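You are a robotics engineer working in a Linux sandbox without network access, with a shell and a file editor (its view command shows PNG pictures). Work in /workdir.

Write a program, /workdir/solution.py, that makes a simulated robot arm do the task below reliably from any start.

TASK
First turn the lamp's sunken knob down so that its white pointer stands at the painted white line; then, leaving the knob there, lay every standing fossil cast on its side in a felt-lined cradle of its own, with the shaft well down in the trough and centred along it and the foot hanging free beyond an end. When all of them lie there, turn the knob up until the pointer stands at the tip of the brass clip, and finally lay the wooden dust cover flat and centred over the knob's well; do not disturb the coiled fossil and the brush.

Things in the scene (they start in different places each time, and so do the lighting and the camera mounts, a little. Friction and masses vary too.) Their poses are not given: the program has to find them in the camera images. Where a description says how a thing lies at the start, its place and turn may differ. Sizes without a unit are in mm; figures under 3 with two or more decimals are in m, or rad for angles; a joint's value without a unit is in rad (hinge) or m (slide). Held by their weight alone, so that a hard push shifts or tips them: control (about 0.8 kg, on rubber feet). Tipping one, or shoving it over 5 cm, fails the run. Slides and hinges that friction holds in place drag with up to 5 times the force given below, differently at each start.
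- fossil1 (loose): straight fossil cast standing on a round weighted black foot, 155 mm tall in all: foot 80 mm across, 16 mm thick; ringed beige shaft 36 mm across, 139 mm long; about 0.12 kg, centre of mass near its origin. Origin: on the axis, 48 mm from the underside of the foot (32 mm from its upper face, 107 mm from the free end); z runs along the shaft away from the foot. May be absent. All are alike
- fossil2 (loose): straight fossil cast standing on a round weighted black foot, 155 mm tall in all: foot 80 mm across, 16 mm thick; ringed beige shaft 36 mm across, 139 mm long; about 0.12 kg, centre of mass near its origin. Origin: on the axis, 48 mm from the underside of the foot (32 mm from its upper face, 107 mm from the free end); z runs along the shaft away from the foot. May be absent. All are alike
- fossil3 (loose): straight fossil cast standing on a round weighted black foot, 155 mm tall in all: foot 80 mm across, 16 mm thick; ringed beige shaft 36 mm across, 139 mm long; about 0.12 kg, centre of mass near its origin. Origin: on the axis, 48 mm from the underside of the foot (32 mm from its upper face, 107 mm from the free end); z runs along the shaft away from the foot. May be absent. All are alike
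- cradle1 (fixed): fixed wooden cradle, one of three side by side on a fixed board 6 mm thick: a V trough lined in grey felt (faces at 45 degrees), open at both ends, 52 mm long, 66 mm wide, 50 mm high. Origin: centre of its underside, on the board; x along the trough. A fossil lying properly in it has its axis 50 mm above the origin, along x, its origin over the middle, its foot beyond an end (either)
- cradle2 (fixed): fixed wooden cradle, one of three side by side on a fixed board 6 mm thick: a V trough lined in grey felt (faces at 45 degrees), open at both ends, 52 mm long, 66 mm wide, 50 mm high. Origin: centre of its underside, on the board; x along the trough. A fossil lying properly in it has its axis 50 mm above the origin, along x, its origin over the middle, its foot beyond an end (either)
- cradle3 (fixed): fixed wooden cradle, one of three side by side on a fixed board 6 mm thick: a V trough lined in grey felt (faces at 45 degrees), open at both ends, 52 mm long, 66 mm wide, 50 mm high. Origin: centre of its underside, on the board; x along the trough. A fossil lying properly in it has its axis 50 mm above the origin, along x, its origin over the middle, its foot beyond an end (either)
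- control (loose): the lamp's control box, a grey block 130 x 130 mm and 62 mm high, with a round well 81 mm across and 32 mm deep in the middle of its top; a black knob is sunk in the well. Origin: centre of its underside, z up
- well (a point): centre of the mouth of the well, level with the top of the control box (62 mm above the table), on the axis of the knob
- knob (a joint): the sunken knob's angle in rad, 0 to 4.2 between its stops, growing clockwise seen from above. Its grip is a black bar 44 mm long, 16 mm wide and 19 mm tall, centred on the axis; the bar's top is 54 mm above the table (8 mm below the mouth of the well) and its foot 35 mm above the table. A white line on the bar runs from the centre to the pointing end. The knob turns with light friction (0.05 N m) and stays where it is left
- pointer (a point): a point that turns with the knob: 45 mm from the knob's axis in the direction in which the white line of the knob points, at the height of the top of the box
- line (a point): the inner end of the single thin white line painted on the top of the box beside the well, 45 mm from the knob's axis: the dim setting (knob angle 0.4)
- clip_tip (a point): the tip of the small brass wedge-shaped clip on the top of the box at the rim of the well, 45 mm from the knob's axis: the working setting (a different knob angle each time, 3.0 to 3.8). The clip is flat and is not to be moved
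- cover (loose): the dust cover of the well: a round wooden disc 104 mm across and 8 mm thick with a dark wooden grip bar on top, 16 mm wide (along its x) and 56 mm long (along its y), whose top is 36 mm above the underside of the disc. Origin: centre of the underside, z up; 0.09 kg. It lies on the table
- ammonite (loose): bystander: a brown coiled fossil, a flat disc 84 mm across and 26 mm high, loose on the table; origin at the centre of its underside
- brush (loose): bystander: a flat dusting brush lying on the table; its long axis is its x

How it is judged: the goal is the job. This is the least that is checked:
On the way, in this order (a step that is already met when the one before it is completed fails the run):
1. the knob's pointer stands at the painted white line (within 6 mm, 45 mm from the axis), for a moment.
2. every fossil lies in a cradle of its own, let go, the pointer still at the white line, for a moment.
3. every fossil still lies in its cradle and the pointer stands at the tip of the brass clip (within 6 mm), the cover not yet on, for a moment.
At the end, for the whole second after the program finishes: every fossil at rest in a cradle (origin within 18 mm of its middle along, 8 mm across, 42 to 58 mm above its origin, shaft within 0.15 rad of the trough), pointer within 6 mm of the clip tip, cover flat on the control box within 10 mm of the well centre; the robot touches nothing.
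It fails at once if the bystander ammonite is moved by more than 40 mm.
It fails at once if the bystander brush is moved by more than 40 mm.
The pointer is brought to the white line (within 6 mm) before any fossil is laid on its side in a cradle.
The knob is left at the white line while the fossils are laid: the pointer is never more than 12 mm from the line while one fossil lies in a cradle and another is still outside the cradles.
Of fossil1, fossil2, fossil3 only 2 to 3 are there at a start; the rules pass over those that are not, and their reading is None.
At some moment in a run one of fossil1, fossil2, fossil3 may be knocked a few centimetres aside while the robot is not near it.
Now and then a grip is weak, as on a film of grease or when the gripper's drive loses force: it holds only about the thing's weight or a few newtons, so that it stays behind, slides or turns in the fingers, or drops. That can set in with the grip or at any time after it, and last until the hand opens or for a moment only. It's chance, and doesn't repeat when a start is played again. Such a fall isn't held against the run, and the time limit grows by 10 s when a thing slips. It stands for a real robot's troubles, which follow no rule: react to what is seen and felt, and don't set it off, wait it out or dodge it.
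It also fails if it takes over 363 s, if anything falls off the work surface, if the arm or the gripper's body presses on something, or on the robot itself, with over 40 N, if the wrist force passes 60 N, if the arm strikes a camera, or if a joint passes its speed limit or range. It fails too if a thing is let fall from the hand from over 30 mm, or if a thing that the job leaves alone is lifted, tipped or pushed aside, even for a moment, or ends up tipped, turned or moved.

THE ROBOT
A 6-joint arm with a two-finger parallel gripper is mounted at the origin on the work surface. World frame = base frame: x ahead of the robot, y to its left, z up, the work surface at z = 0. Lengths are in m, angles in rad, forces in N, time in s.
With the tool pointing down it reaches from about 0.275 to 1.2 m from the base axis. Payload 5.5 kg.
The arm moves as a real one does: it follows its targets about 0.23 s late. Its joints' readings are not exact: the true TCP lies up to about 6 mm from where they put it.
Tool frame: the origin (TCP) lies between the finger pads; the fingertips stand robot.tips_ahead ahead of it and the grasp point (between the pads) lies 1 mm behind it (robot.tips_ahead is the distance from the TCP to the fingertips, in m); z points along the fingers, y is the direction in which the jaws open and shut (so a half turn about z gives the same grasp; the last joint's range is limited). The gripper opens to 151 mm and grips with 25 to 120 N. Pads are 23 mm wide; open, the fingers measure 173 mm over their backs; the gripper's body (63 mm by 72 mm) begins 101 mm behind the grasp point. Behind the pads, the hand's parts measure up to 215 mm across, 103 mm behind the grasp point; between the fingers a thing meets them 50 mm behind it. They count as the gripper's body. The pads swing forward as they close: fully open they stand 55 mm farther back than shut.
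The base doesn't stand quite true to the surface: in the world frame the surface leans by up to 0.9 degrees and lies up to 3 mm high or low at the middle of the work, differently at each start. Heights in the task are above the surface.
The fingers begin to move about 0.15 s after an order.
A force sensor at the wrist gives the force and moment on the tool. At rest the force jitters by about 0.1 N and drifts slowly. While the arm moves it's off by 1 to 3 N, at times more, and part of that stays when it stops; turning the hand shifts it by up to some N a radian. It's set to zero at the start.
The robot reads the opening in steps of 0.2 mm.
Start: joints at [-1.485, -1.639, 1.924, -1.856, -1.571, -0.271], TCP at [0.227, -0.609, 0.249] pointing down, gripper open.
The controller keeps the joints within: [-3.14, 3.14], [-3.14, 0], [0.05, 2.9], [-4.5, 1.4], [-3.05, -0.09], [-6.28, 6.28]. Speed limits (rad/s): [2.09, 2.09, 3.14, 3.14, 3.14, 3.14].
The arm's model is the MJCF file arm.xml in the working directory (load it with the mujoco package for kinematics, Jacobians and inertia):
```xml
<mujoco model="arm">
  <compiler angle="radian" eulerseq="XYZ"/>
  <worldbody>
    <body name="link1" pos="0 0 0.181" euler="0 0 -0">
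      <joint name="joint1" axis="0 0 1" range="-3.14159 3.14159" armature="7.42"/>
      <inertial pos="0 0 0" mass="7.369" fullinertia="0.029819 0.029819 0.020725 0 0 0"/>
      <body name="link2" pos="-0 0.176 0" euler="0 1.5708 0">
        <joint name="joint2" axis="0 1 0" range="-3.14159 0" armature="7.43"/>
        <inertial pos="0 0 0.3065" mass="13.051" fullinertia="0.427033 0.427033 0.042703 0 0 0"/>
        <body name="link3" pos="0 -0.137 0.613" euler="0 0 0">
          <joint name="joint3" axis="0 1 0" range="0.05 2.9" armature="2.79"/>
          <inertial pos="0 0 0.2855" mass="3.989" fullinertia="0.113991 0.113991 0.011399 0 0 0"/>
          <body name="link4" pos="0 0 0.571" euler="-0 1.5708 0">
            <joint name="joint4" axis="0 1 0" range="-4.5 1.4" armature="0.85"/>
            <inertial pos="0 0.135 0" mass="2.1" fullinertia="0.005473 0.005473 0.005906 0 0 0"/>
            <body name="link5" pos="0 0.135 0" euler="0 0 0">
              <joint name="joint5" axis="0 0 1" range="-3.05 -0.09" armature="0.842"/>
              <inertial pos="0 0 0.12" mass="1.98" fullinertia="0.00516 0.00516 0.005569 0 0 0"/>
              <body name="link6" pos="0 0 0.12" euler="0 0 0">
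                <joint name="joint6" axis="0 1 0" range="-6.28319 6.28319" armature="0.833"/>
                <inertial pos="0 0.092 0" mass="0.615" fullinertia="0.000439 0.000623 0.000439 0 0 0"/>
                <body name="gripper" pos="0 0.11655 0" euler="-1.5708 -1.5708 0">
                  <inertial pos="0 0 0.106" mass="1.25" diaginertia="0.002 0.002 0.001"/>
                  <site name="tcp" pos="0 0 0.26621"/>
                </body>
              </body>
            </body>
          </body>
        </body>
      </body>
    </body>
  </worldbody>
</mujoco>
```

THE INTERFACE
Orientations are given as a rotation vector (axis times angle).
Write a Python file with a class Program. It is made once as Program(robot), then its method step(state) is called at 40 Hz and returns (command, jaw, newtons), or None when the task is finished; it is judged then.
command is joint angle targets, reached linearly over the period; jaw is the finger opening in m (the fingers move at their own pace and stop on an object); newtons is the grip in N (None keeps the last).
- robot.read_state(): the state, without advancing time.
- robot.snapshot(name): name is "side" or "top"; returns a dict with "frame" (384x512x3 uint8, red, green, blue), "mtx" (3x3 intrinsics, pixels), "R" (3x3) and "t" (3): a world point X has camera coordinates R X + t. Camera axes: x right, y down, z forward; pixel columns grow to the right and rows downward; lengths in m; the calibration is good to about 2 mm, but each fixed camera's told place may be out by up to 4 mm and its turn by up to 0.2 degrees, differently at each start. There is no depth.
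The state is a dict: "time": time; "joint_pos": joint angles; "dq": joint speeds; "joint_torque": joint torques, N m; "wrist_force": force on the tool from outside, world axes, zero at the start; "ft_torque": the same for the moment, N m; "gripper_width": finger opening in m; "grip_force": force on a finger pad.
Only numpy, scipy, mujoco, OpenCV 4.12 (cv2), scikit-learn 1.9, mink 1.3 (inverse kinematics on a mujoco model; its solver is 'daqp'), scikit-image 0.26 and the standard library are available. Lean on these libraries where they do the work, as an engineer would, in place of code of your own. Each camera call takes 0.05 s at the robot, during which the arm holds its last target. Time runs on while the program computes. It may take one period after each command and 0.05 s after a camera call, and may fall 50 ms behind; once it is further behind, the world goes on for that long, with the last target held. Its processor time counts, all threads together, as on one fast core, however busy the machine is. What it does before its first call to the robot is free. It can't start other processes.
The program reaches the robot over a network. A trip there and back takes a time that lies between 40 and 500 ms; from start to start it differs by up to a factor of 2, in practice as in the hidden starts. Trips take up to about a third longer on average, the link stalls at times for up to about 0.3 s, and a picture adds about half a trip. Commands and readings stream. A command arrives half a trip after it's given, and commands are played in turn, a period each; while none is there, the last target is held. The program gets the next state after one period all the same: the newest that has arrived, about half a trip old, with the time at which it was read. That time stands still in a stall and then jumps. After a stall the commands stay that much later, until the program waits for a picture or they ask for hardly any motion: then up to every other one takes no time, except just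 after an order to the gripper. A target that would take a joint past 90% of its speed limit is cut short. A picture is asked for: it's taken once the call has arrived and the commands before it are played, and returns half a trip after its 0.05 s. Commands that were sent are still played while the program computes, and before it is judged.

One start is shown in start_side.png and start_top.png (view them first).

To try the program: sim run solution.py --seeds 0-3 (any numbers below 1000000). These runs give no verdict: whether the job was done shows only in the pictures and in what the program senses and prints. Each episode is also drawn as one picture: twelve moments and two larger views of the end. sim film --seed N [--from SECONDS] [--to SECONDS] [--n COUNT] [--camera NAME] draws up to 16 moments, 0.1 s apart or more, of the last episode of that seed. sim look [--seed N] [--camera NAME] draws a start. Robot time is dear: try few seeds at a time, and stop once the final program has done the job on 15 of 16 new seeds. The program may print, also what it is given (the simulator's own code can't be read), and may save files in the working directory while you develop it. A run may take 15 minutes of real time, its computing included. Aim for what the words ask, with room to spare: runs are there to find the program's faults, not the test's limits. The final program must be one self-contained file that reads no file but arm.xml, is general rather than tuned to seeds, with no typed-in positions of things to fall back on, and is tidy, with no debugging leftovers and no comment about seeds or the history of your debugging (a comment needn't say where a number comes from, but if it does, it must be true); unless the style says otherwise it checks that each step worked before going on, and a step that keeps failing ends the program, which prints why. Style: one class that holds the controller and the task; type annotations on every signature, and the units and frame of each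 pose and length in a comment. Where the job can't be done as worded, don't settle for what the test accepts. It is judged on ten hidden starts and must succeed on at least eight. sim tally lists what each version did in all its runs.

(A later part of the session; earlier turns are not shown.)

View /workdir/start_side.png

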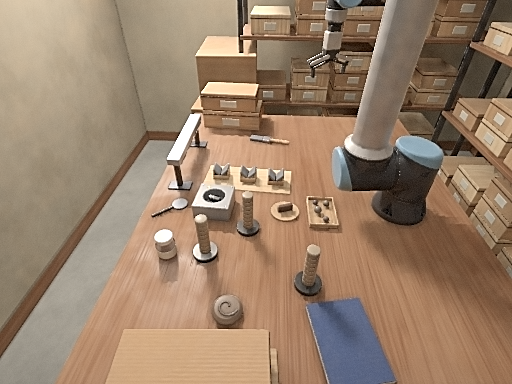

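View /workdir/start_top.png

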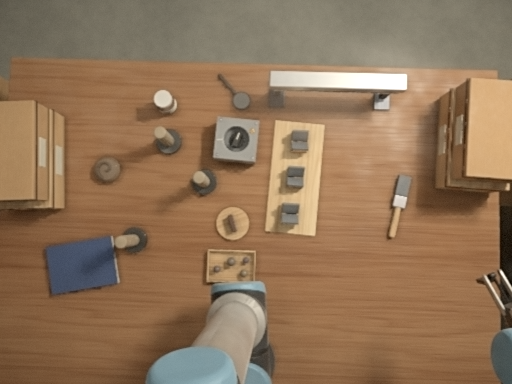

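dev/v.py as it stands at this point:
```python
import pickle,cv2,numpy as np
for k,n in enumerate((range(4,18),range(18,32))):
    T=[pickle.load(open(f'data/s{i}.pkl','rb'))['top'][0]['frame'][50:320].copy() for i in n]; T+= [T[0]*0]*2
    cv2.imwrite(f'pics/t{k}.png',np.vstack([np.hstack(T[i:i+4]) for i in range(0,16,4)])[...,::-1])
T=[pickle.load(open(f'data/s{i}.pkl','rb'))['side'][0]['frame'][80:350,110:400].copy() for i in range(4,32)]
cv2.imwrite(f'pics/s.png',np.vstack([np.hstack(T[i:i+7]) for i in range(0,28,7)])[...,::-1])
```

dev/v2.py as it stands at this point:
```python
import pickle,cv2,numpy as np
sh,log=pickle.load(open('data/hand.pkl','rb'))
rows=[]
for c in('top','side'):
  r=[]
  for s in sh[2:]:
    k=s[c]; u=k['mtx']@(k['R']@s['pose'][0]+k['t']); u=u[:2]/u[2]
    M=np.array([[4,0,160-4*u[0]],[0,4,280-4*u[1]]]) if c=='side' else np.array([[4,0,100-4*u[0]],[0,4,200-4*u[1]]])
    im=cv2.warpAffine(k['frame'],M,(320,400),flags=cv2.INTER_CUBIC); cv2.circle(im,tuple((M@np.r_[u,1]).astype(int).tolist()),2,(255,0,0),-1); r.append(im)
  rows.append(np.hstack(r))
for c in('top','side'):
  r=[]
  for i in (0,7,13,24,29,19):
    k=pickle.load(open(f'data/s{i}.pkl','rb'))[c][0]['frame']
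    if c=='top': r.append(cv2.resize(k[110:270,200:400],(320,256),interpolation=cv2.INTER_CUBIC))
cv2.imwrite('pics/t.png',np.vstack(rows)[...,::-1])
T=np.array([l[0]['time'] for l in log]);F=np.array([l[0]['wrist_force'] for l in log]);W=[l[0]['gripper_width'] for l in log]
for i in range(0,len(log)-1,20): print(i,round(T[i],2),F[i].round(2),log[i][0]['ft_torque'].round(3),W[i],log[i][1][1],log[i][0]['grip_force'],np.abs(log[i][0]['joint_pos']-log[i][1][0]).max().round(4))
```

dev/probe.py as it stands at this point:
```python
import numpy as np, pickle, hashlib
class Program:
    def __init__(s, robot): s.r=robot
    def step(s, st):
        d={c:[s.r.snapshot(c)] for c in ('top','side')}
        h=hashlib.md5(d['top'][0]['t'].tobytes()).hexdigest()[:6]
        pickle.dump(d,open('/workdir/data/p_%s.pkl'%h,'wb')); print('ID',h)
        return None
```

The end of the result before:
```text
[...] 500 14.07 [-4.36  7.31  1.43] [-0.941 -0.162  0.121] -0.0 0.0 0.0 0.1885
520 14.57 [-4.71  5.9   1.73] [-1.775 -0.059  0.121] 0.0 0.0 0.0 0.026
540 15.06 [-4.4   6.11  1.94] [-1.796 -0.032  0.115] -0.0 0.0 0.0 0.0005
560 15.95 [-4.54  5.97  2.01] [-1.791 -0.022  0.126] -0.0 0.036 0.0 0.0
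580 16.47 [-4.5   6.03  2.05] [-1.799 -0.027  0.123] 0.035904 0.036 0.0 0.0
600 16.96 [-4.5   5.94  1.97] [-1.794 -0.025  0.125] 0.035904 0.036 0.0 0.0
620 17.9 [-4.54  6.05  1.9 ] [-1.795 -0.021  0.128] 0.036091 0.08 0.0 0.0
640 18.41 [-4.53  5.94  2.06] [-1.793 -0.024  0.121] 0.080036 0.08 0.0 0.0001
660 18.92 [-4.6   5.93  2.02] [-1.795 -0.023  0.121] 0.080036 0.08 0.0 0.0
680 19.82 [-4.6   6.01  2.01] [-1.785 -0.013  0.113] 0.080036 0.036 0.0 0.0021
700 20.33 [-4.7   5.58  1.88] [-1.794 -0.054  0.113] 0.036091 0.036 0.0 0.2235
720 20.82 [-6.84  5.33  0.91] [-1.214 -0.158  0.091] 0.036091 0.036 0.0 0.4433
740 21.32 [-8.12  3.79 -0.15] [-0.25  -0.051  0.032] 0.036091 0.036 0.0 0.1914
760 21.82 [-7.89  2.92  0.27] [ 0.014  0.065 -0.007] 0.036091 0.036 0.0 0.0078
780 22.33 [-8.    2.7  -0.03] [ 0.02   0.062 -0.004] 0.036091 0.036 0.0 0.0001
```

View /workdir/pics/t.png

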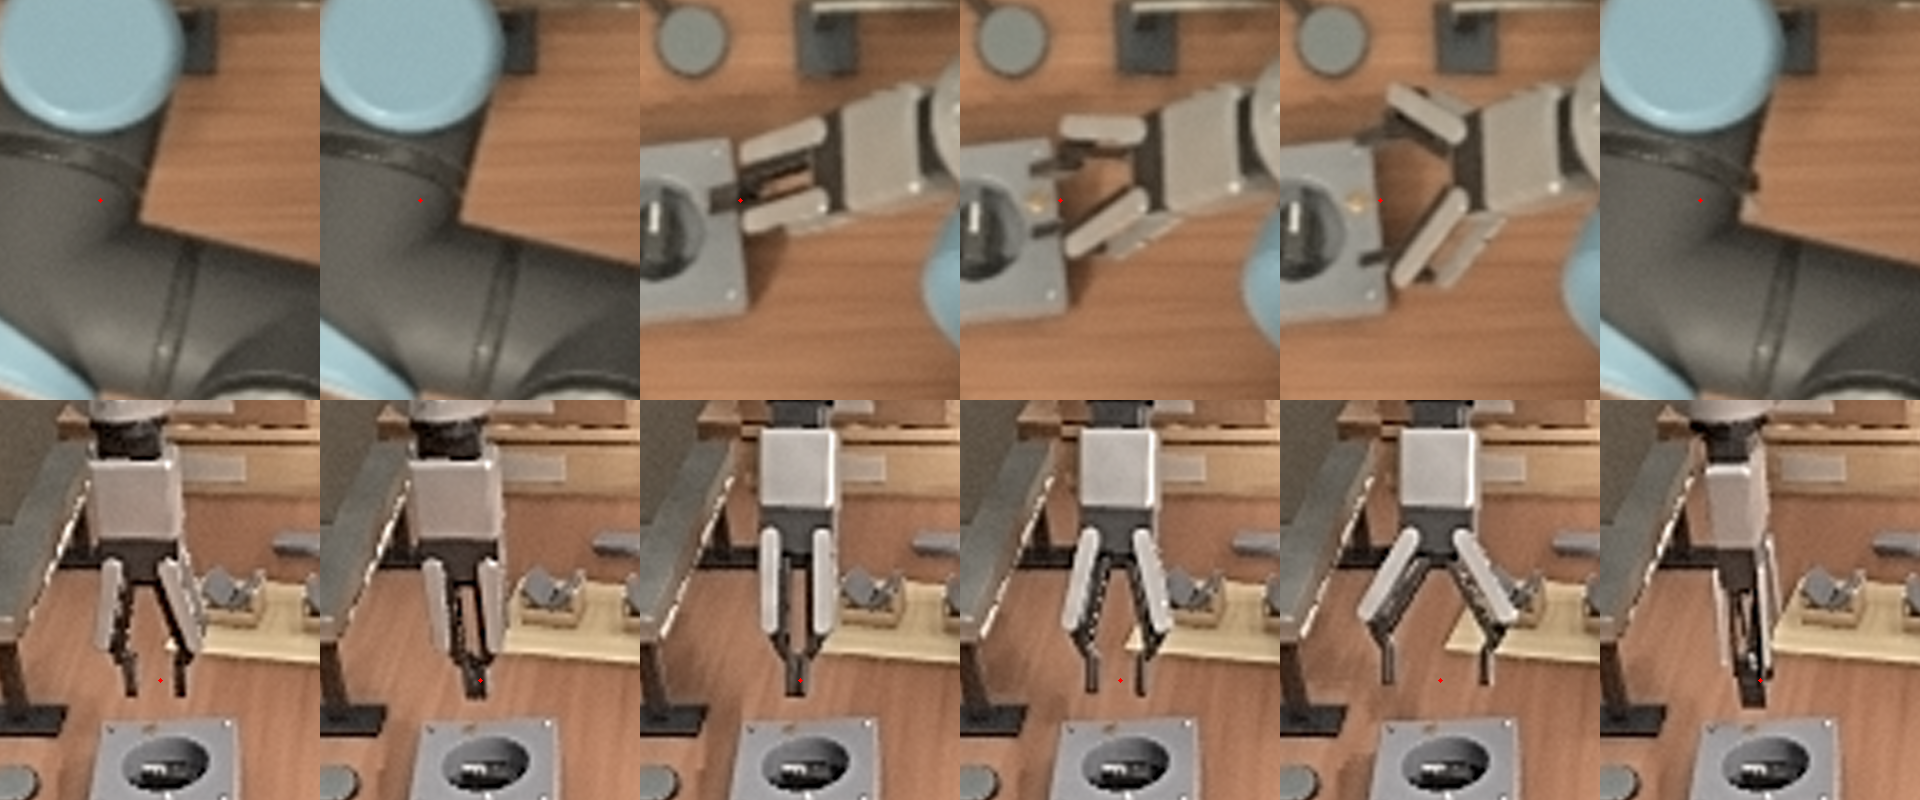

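```bash
cd /workdir; cat > dev/v3.py <<'E'
import pickle,cv2,numpy as np
rows=[]
for i in (13,7,25,16):
  d=pickle.load(open(f'data/s{i}.pkl','rb'))
  for c in ('top','side'):
    f=d[c][0]['frame']; f=(f[100:260,80:420] if c=='top' else f[150:330,110:450]).astype(np.float32)
    L=np.log(f+12)
    a=(L[...,0]-L[...,1])*500+50; b=(L[...,1]-L[...,2])*500+50
    im=np.hstack([f]+[np.repeat(x[...,None],3,2) for x in (a,b)]).clip(0,255).astype(np.uint8)
    rows.append(im)
cv2.imwrite('pics/t.png',cv2.resize(np.vstack(rows),None,fx=1.6,fy=1.6,interpolation=cv2.INTER_CUBIC)[...,::-1])
def ortho(k,c,z,half,res):
    g=np.arange(-half,half,res); X,Y=np.meshgrid(g,g,indexing='ij')
    P=np.stack([c[0]-X,c[1]-Y,X*0+z],-1); u=(P@k['R'].T+k['t'])@k['mtx'].T; u=(u[...,:2]/u[...,2:]).astype(np.float32)
    return cv2.remap(k['frame'],u[...,0],u[...,1],cv2.INTER_CUBIC)
r=[]
for i in (0,1,3):
  d=pickle.load(open(f'data/s{i}.pkl','rb'))
  r.append(ortho(d['top'][0],(.6,-.16),.056,.25,.0008))
r2=[]
for i in (0,1,3):
  d=pickle.load(open(f'data/s{i}.pkl','rb'))
  r2.append(cv2.resize(d['side'][0]['frame'][145:225,195:320],(625,400),interpolation=cv2.INTER_CUBIC))
cv2.imwrite('pics/s.png',np.vstack([np.hstack(r),np.hstack(r2)])[...,::-1])
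E
python dev/v3.py
```

View /workdir/pics/t.png

View /workdir/pics/s.png

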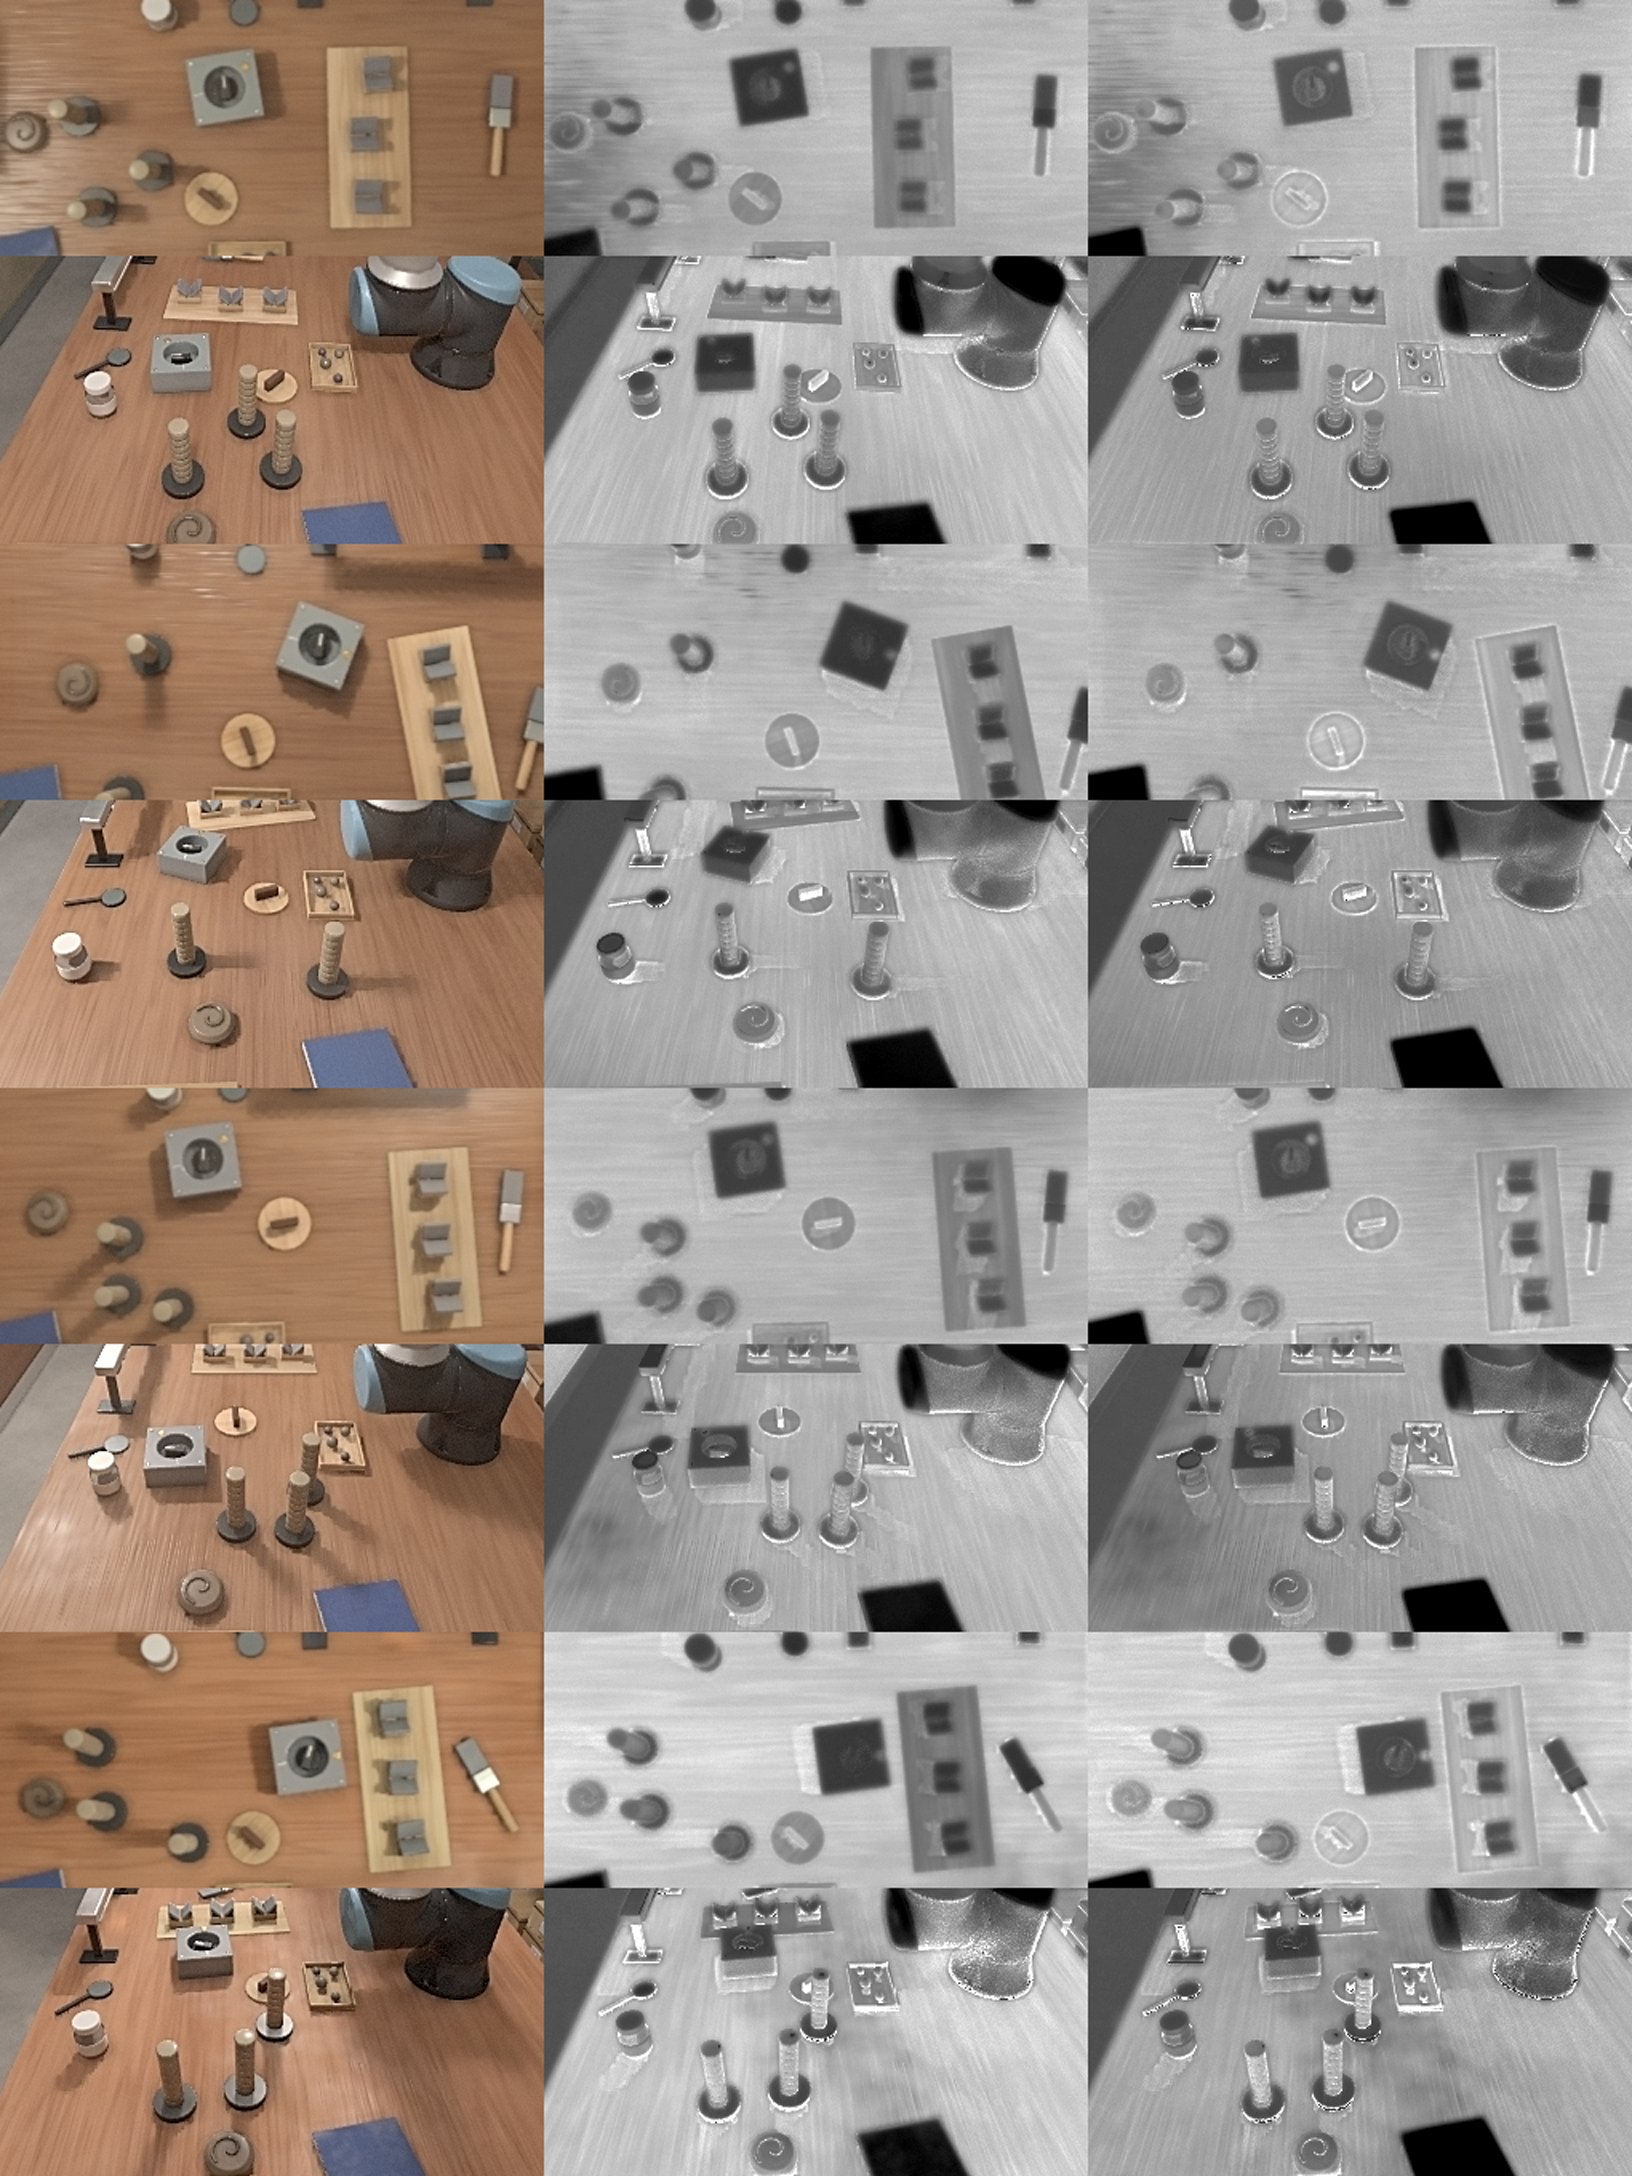

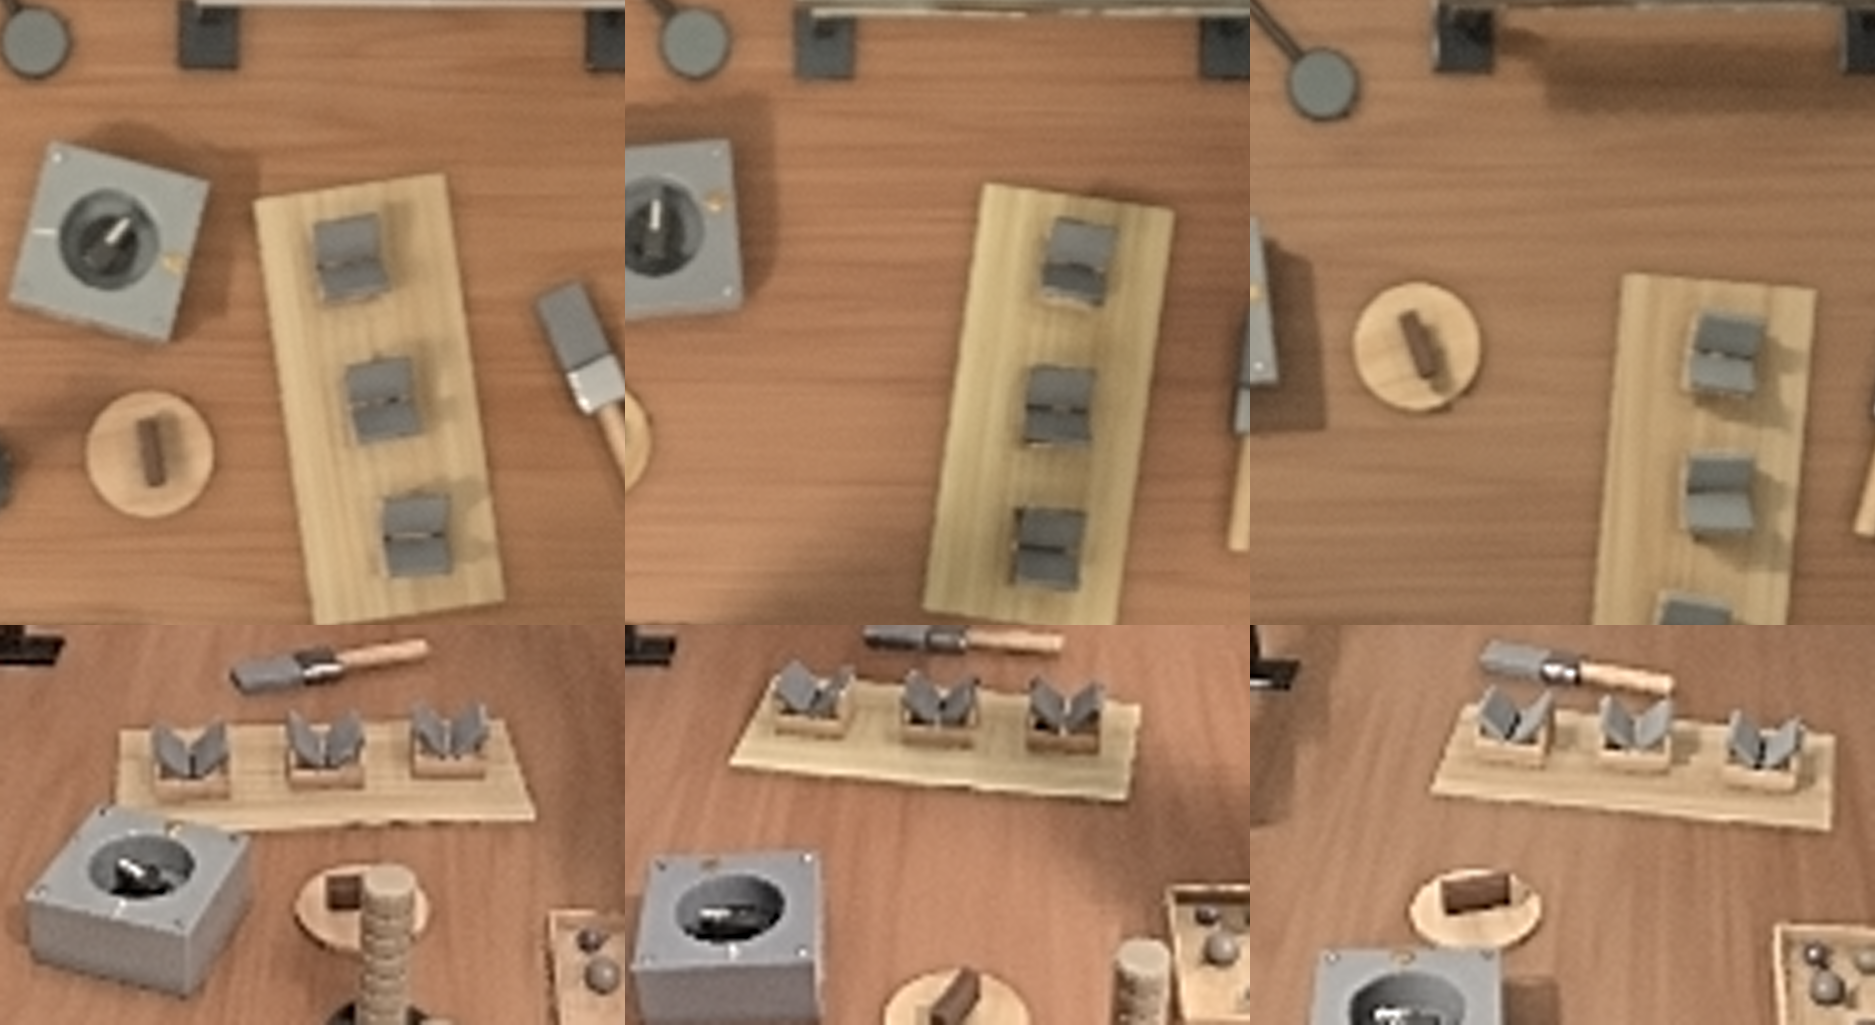

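```bash
cd /workdir; cat > dev/head.py <<'E'
"""Dim the lamp, lay the fossil casts in their cradles, turn the lamp up and cover its knob.

Lengths are in m, angles in rad, forces in N and times in s. A pose is a 4x4 matrix from a thing's
own frame (as the task describes it) to the world frame, which is the arm's base frame.

Things are found by fitting the outlines of their known shapes to both camera pictures. The cameras
are first lined up with the arm by looking at the fingertips.
"""
from collections.abc import Generator, Sequence
from functools import partial
from itertools import combinations, product
from typing import Any

import cv2
import mink
import mujoco
import numpy as np
from scipy.interpolate import CubicSpline
from scipy.optimize import differential_evolution
from scipy.spatial import ConvexHull
from scipy.spatial.distance import cdist
from scipy.spatial.transform import Rotation

Array = np.ndarray
Command = tuple[Array, float, float]  # joint targets (rad), finger opening (m), grip (N)
Steps = Generator[Command, None, Any]
View = dict[str, Any]  # a snapshot with its feature images
Part = tuple[Array, Array, Array]  # convex: corners and face planes (m, thing frame), contrast
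Outline = tuple[Array, Array, Array, Array]  # points (m, thing frame), normals, contrasts, shares

# How the picture changes going out across a part's outline: weights of the rise in brightness,
# in redness and in yellowness, and of a brightness step of either sign.
BLACK = (1.5, 4.0, 2.0, 1.0)
GREY = (0.0, 5.0, 4.0, 1.5)
BEIGE = (0.0, 8.0, 0.0, 3.0)
PALE = (-4.0, 7.0, 0.0, 0.0)
DARK = (3.5, 0.0, 0.0, 0.0)
E
cat > dev/vis.py <<'E'
    # ------------------------------------------------------------------ shapes

    @staticmethod
    def _pose(position: Sequence[float] = (0, 0, 0), turn: Sequence[float] = (0, 0, 0)) -> Array:
        """A pose from a position (m) and a rotation vector (rad), both in the parent frame."""
        pose = np.eye(4)
        pose[:3, :3] = Rotation.from_rotvec(turn).as_matrix()
        pose[:3, 3] = position
        return pose

    @staticmethod
    def _apply(pose: Array, points: Array) -> Array:
        """Points (m) of a pose's own frame, in its parent frame."""
        return points @ pose[:3, :3].T + pose[:3, 3]

    @staticmethod
    def _yaw(pose: Array) -> float:
        """Heading (rad, world frame) of a pose's x axis."""
        return float(np.arctan2(pose[1, 0], pose[0, 0]))

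    @staticmethod
    def _part(corners: Array, contrast: Sequence[float]) -> Part:
        """The convex part with these corners (m, thing frame)."""
        planes = np.unique(ConvexHull(corners).equations.round(7), axis=0)
        return corners, planes, np.array(contrast)

    def _disc(self, radius: float, low: float, high: float, contrast: Sequence[float]) -> Part:
        """A cylinder about the z axis between two heights (m, thing frame)."""
        around = np.linspace(0, 2 * np.pi, 32, endpoint=False)
        return self._part(np.array([(radius * np.cos(a), radius * np.sin(a), z)
                                    for z in (low, high) for a in around]), contrast)

    def _block(self, low: Sequence[float], high: Sequence[float], contrast: Sequence[float]) -> Part:
        """A block between two opposite corners (m, thing frame)."""
        return self._part(np.array(list(product(*zip(low, high)))), contrast)

    def _build_shapes(self) -> dict[str, list[Part]]:
        """The visible parts of each thing (m, its own frame)."""
        plate = [(0.001, 0.0255), (0.0255, 0.050), (0.032, 0.0435), (0.0075, 0.019)]  # (y, z)
        return {
            "fossil": [self._disc(0.040, -0.048, -0.032, BLACK), self._disc(0.018, -0.032, 0.107, BEIGE)],
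            "control": [self._block((-0.065, -0.065, 0.003), (0.065, 0.065, 0.062), GREY),
                        self._disc(0.0405, 0.0621, 0.0622, DARK)],
            "cover": [self._disc(0.052, 0.0, 0.008, PALE),
                      self._block((-0.008, -0.028, 0.008), (0.008, 0.028, 0.036), DARK)],
            "cradle": [self._part(np.array([(x, side * y, z) for x in (-0.026, 0.026) for y, z in plate]), GREY)
                       for side in (-1, 1)],
        }

    # ------------------------------------------------------------------ outline fitting

    @staticmethod
    def _prepare(shot: dict[str, Any]) -> View:
        """A snapshot with fine and coarse images of log brightness, redness and yellowness."""
        red, green, blue = np.moveaxis(shot["frame"].astype(np.float32), 2, 0)
        luma = 0.3 * red + 0.59 * green + 0.11 * blue
        level = cv2.GaussianBlur(luma, (0, 0), 1.2) + 12
        features = np.dstack([np.log(luma + 40) * 1.3, (red - green) / level, (green - blue) / level])
        return {**shot, "luma": luma, "fine": cv2.GaussianBlur(features, (0, 0), 0.6),
                "coarse": cv2.GaussianBlur(features, (0, 0), 1.4)}

    @staticmethod
    def _project(view: View, points: Array) -> Array:
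        """Pixels of points (m, world frame)."""
        rays = points @ (view["mtx"] @ view["R"]).T + view["mtx"] @ view["t"]
        return (rays[..., :2] / rays[..., 2:]).astype(np.float32)

    def _outline(self, parts: list[Part], pose: Array, view: View, spacing: float) -> Outline:
        """Samples, `spacing` pixels apart, of the outlines of a thing that it doesn't hide itself."""
        eye = self._apply(np.linalg.inv(pose), -view["R"].T @ view["t"])  # m, thing frame
        samples = []
        for index, (corners, _, contrast) in enumerate(parts):
            pixels = self._project(view, self._apply(pose, corners))
            hull = cv2.convexHull(pixels, returnPoints=False)[:, 0]
            loop = np.append(hull, hull[0])
            sides = np.diff(pixels[loop], axis=0)
            lengths = np.linalg.norm(sides, axis=1) + 1e-9
            reach = np.append(0, np.cumsum(lengths))
            at = np.arange(spacing / 2, reach[-1], spacing)
            side = np.searchsorted(reach, at) - 1
            share = ((at - reach[side]) / lengths[side])[:, None]
            points = corners[loop[side]] * (1 - share) + corners[loop[side + 1]] * share
            normals = sides[side][:, ::-1] * (1, -1) / lengths[side, None]
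            seen = np.ones(len(points), bool)
            for other, (_, planes, _) in enumerate(parts):
                if other != index:
                    depth = points @ planes[:, :3].T + planes[:, 3] + 2e-4
                    rate = (eye - points) @ planes[:, :3].T + 1e-12
                    enter = np.where(rate < 0, -depth / rate, 0).max(1).clip(0)
                    seen &= enter >= np.where(rate > 0, -depth / rate, 1).min(1)
            count = int(seen.sum())
            samples.append((points[seen], normals[seen], np.tile(contrast, (count, 1)),
                            np.full(count, 1 / np.sqrt(max(count, 1)))))
        points, normals, contrasts, shares = map(np.concatenate, zip(*samples))
        return points, normals.astype(np.float32), contrasts.astype(np.float32), shares / shares.sum()

    def _match(self, view: View, outline: Outline, points: Array, level: str) -> Array:
        """Score (-1 to 1) of each placement of an outline's points (m, world frame) in a view."""
        _, normals, contrasts, shares = outline
        pixels = self._project(view, points)
        step = normals * (1.0 if level == "fine" else 1.8)
        outer, inner = (cv2.remap(view[level], pixels + sign * step, None, cv2.INTER_LINEAR,
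                                  borderMode=cv2.BORDER_REPLICATE) for sign in (1, -1))
        rise = outer - inner
        response = np.einsum("npc,pc->np", rise, contrasts[:, :3]) + np.abs(rise[..., 0]) * contrasts[:, 3]
        return (response / (1 + np.abs(response))) @ shares

    def _misfit(self, values: Array, free: Array, pose: Array, views: list[View],
                outlines: list[Outline], level: str) -> Array:
        """Negated score of a batch of changes to a pose: shift (m) and turn (rad), world axes."""
        change = np.zeros((values.size // len(free), 6))
        change[:, free] = values.T
        turns = (Rotation.from_rotvec(change[:, 3:]).as_matrix() @ pose[:3, :3]).transpose(0, 2, 1)
        origins = (pose[:3, 3] + change[:, :3])[:, None]
        return -np.mean([self._match(view, outline, outline[0] @ turns + origins, level)
                         for view, outline in zip(views, outlines)], axis=0)

    def _fit(self, parts: list[Part], pose: Array, views: list[View],
             span: Sequence[float]) -> tuple[Array, float]:
        """The best pose (world frame) near a guess, and its score.

        `span` bounds the shift along (m) and the turn about (rad) the world's x, y and z axes.
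        """
        limits = np.array(span)
        free = np.flatnonzero(limits)
        for level, spacing in (("coarse", 2.5), ("fine", 1.5)):
            outlines = [self._outline(parts, pose, view, spacing) for view in views]
            best = differential_evolution(
                partial(self._misfit, free=free, pose=pose, views=views, outlines=outlines, level=level),
                [(-limit, limit) for limit in limits[free]], popsize=10, maxiter=35, tol=0.002,
                recombination=0.9, polish=False, vectorized=True, updating="deferred", rng=0)
            change = np.zeros(6)
            change[free] = best.x
            pose = self._pose(pose[:3, 3] + change[:3], change[3:]) @ self._pose(-pose[:3, 3]) @ pose
            limits = np.minimum(limits, (0.004, 0.004, 0.004, 0.1, 0.1, 0.1))
        return pose, float(-best.fun)

    def _search(self, parts: list[Part], guesses: list[Array], shifts: Array, views: list[View],
                count: int) -> list[Array]:
        """The best separate poses (world frame) among the guesses moved by the shifts (m, world)."""
        scores = np.zeros((len(guesses), len(shifts)))
        for row, pose in zip(scores, guesses):
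            for view in views:
                outline = self._outline(parts, pose, view, 3.5)
                points = self._apply(pose, outline[0]).astype(np.float32) + shifts[:, None].astype(np.float32)
                row += self._match(view, outline, points, "coarse")
        places = np.array(guesses)[:, None, :3, 3] + shifts
        found = []
        for _ in range(count):
            guess, shift = np.unravel_index(scores.argmax(), scores.shape)
            found.append(self._pose(shifts[shift]) @ guesses[guess])
            scores[np.linalg.norm((places - places[guess, shift])[..., :2], axis=2) < 0.04] = -np.inf
        return found

    def _scan(self, name: str, height: float, yaws: Sequence[float], views: list[View],
              count: int) -> list[tuple[Array, float]]:
        """Likely poses (world frame), best first, of an upright thing anywhere in front of the arm.

        `height` (m) is that of its origin above the table; `yaws` (rad) are the headings to try.
        """
        tile = 0.14  # m
        steps = np.arange(-tile / 2, tile / 2, 0.007)
        shifts = np.array(list(product(steps, steps, [0.0])))
        guesses = [self._pose((x, y, height), (0, 0, yaw))
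                   for x in np.arange(0.28, 0.9, tile) for y in np.arange(-0.56, 0.6, tile) for yaw in yaws
                   if np.hypot(x, y) < 1.0]
        span = (0.008, 0.008, 0.012, 0, 0, 0.3 if len(yaws) > 1 else 0)
        fits = [self._fit(self.shapes[name], pose, views, span)
                for pose in self._search(self.shapes[name], guesses, shifts, views[:1], count)]
        return [fits[i] for i in np.argsort([-score for _, score in fits])]
E
cat > dev/t1.py <<'E'
import pickle,time,sys
src=open('dev/head.py').read()+"\nclass Program:\n"+open('dev/vis.py').read()
exec(src)
cv2.setNumThreads(1)
p=Program(); p.shapes=p._build_shapes()
def draw(p,views,items,Z=3):
    ims=[]
    for v in views:
        im=cv2.resize(v['frame'],None,fx=Z,fy=Z,interpolation=cv2.INTER_CUBIC)
        for n,T in items:
            o=p._outline(p.shapes[n] if isinstance(n,str) else n,T,v,2.5)
            for u in p._project(v,p._apply(T,o[0])): cv2.circle(im,tuple(((u+.5)*Z-.5).round().astype(int).tolist()),1,(0,255,0),-1)
        ims.append(im)
    return ims
if __name__=='__main__':
  R={}
  for i in range(32):
    d=pickle.load(open(f'data/s{i}.pkl','rb')); V=[p._prepare(d[c][0]) for c in('top','side')]
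    t=time.time(); r={}
    r['fossil']=p._scan('fossil',.048,[0],V,7)
    r['control']=p._scan('control',0,np.arange(6)*np.pi/12,V,2)
    r['cover']=p._scan('cover',0,np.arange(6)*np.pi/6,V,3)
    r['cradle']=p._scan('cradle',.006,np.arange(6)*np.pi/6,V,8)
    print(i,round(time.time()-t,1),*[n[:3]+' '+' '.join('%.2f'%s for _,s in f) for n,f in r.items()],sep=' | ')
    R[i]=r
  pickle.dump(R,open('data/R.pkl','wb'))
E
OMP_NUM_THREADS=1 python dev/t1.py
```

```text
0 | 1.4 | fos 0.45 0.43 0.41 0.34 0.26 0.26 0.25 | con 0.52 0.21 | cov 0.44 0.20 0.18 | cra 0.33 0.33 0.30 0.27 0.25 0.22 0.22 0.16
1 | 1.4 | fos 0.48 0.47 0.33 0.27 0.24 0.22 0.19 | con 0.56 0.25 | cov 0.55 0.24 0.16 | cra 0.38 0.37 0.36 0.32 0.30 0.29 0.28 0.25
2 | 1.4 | fos 0.53 0.48 0.33 0.32 0.30 0.26 0.23 | con 0.57 0.23 | cov 0.62 0.23 0.14 | cra 0.36 0.35 0.34 0.34 0.26 0.25 0.21 0.19
3 | 1.4 | fos 0.40 0.32 0.31 0.27 0.26 0.23 0.21 | con 0.54 0.22 | cov 0.54 0.23 0.11 | cra 0.40 0.40 0.39 0.33 0.24 0.23 0.20 0.16
4 | 1.3 | fos 0.47 0.47 0.26 0.25 0.24 0.24 0.24 | con 0.51 0.20 | cov 0.51 0.15 0.15 | cra 0.38 0.36 0.36 0.28 0.25 0.23 0.22 0.19
5 | 1.3 | fos 0.44 0.43 0.35 0.32 0.29 0.25 0.24 | con 0.52 0.22 | cov 0.60 0.26 0.14 | cra 0.35 0.34 0.34 0.34 0.24 0.24 0.24 0.15
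6 | 1.3 | fos 0.50 0.45 0.31 0.26 0.23 0.21 0.20 | con 0.54 0.21 | cov 0.57 0.19 0.16 | cra 0.36 0.35 0.32 0.27 0.27 0.25 0.19 0.19
7 | 1.3 | fos 0.46 0.43 0.32 0.28 0.27 0.25 0.23 | con 0.54 0.22 | cov 0.59 0.19 0.13 | cra 0.42 0.41 0.40 0.33 0.30 0.27 0.23 0.20
8 | 1.3 | fos 0.46 0.45 0.42 0.30 0.27 0.25 0.21 | con 0.54 0.21 | cov 0.55 0.28 0.19 | cra 0.37 0.36 0.36 0.28 0.25 0.24 0.22 0.20
9 | 1.4 | fos 0.44 0.39 0.38 0.26 0.25 0.24 0.22 | con 0.51 0.17 | cov 0.58 0.19 0.13 | cra 0.34 0.34 0.33 0.26 0.23 0.21 0.19 0.19
10 | 1.3 | fos 0.46 0.42 0.40 0.29 0.27 0.24 0.24 | con 0.50 0.21 | cov 0.55 0.22 0.13 | cra 0.38 0.36 0.33 0.28 0.24 0.21 0.20 0.19
11 | 1.3 | fos 0.39 0.37 0.28 0.26 0.25 0.24 0.24 | con 0.48 0.20 | cov 0.48 0.19 0.13 | cra 0.35 0.34 0.33 0.27 0.25 0.21 0.21 0.21
12 | 1.3 | fos 0.53 0.50 0.48 0.33 0.28 0.28 0.24 | con 0.57 0.24 | cov 0.46 0.24 0.16 | cra 0.40 0.38 0.37 0.34 0.34 0.30 0.24 0.21
13 | 1.3 | fos 0.41 0.32 0.28 0.25 0.25 0.22 0.18 | con 0.51 0.24 | cov 0.48 0.27 0.23 | cra 0.32 0.32 0.32 0.31 0.27 0.23 0.18 0.16
14 | 1.3 | fos 0.44 0.43 0.42 0.29 0.28 0.28 0.26 | con 0.56 0.23 | cov 0.47 0.26 0.16 | cra 0.41 0.41 0.40 0.31 0.30 0.29 0.27 0.23
15 | 1.4 | fos 0.47 0.41 0.30 0.28 0.27 0.27 0.26 | con 0.53 0.19 | cov 0.51 0.17 0.16 | cra 0.38 0.38 0.37 0.30 0.27 0.26 0.24 0.18
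16 | 1.4 | fos 0.52 0.52 0.48 0.32 0.31 0.27 0.27 | con 0.56 0.22 | cov 0.35 0.19 0.11 | cra 0.37 0.36 0.34 0.33 0.31 0.29 0.20 0.19
17 | 1.4 | fos 0.41 0.40 0.25 0.24 0.23 0.22 0.15 | con 0.53 0.19 | cov 0.47 0.25 0.16 | cra 0.35 0.34 0.33 0.31 0.30 0.28 0.26 0.20
18 | 1.5 | fos 0.48 0.47 0.31 0.27 0.26 0.25 0.21 | con 0.54 0.19 | cov 0.58 0.13 0.10 | cra 0.38 0.37 0.36 0.27 0.26 0.24 0.21 0.20
19 | 1.4 | fos 0.50 0.43 0.32 0.27 0.27 0.26 0.25 | con 0.54 0.20 | cov 0.42 0.23 0.10 | cra 0.35 0.35 0.35 0.34 0.30 0.30 0.21 0.17
20 | 1.4 | fos 0.52 0.47 0.41 0.30 0.25 0.24 0.21 | con 0.55 0.17 | cov 0.55 0.16 0.15 | cra 0.38 0.31 0.30 0.29 0.23 0.21 0.19 0.18
21 | 1.4 | fos 0.46 0.34 0.30 0.26 0.25 0.22 0.21 | con 0.49 0.22 | cov 0.48 0.25 0.22 | cra 0.38 0.37 0.35 0.27 0.26 0.24 0.17 0.14
22 | 1.4 | fos 0.45 0.39 0.27 0.26 0.25 0.25 0.23 | con 0.53 0.23 | cov 0.61 0.22 0.20 | cra 0.40 0.39 0.38 0.29 0.27 0.24 0.21 0.16
23 | 1.4 | fos 0.49 0.43 0.34 0.27 0.25 0.23 0.20 | con 0.56 0.21 | cov 0.58 0.18 0.16 | cra 0.42 0.42 0.39 0.31 0.31 0.27 0.23 0.23
24 | 1.4 | fos 0.50 0.33 0.30 0.27 0.26 0.26 0.22 | con 0.50 0.24 | cov 0.56 0.27 0.19 | cra 0.35 0.35 0.33 0.31 0.31 0.28 0.23 0.21
25 | 1.4 | fos 0.45 0.42 0.41 0.27 0.26 0.24 0.23 | con 0.53 0.22 | cov 0.61 0.32 0.15 | cra 0.38 0.38 0.37 0.25 0.23 0.19 0.18 0.16
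26 | 1.3 | fos 0.47 0.47 0.42 0.27 0.25 0.24 0.24 | con 0.50 0.20 | cov 0.51 0.22 0.15 | cra 0.37 0.36 0.35 0.29 0.24 0.23 0.22 0.21
27 | 1.4 | fos 0.42 0.42 0.38 0.33 0.29 0.28 0.26 | con 0.52 0.22 | cov 0.47 0.21 0.17 | cra 0.44 0.43 0.43 0.31 0.26 0.26 0.22 0.20
28 | 1.4 | fos 0.49 0.48 0.44 0.32 0.32 0.32 0.29 | con 0.56 0.23 | cov 0.56 0.23 0.21 | cra 0.46 0.46 0.46 0.32 0.30 0.30 0.26 0.20
29 | 1.3 | fos 0.43 0.40 0.29 0.27 0.24 0.23 0.22 | con 0.54 0.24 | cov 0.58 0.24 0.19 | cra 0.38 0.37 0.37 0.31 0.30 0.23 0.23 0.17
30 | 1.4 | fos 0.42 0.41 0.40 0.28 0.27 0.26 0.23 | con 0.51 0.20 | cov 0.44 0.23 0.17 | cra 0.38 0.35 0.33 0.31 0.29 0.28 0.28 0.17
31 | 1.3 | fos 0.38 0.36 0.32 0.27 0.24 0.20 0.19 | con 0.48 0.19 | cov 0.48 0.28 0.17 | cra 0.37 0.37 0.37 0.30 0.25 0.24 0.23 0.19
```

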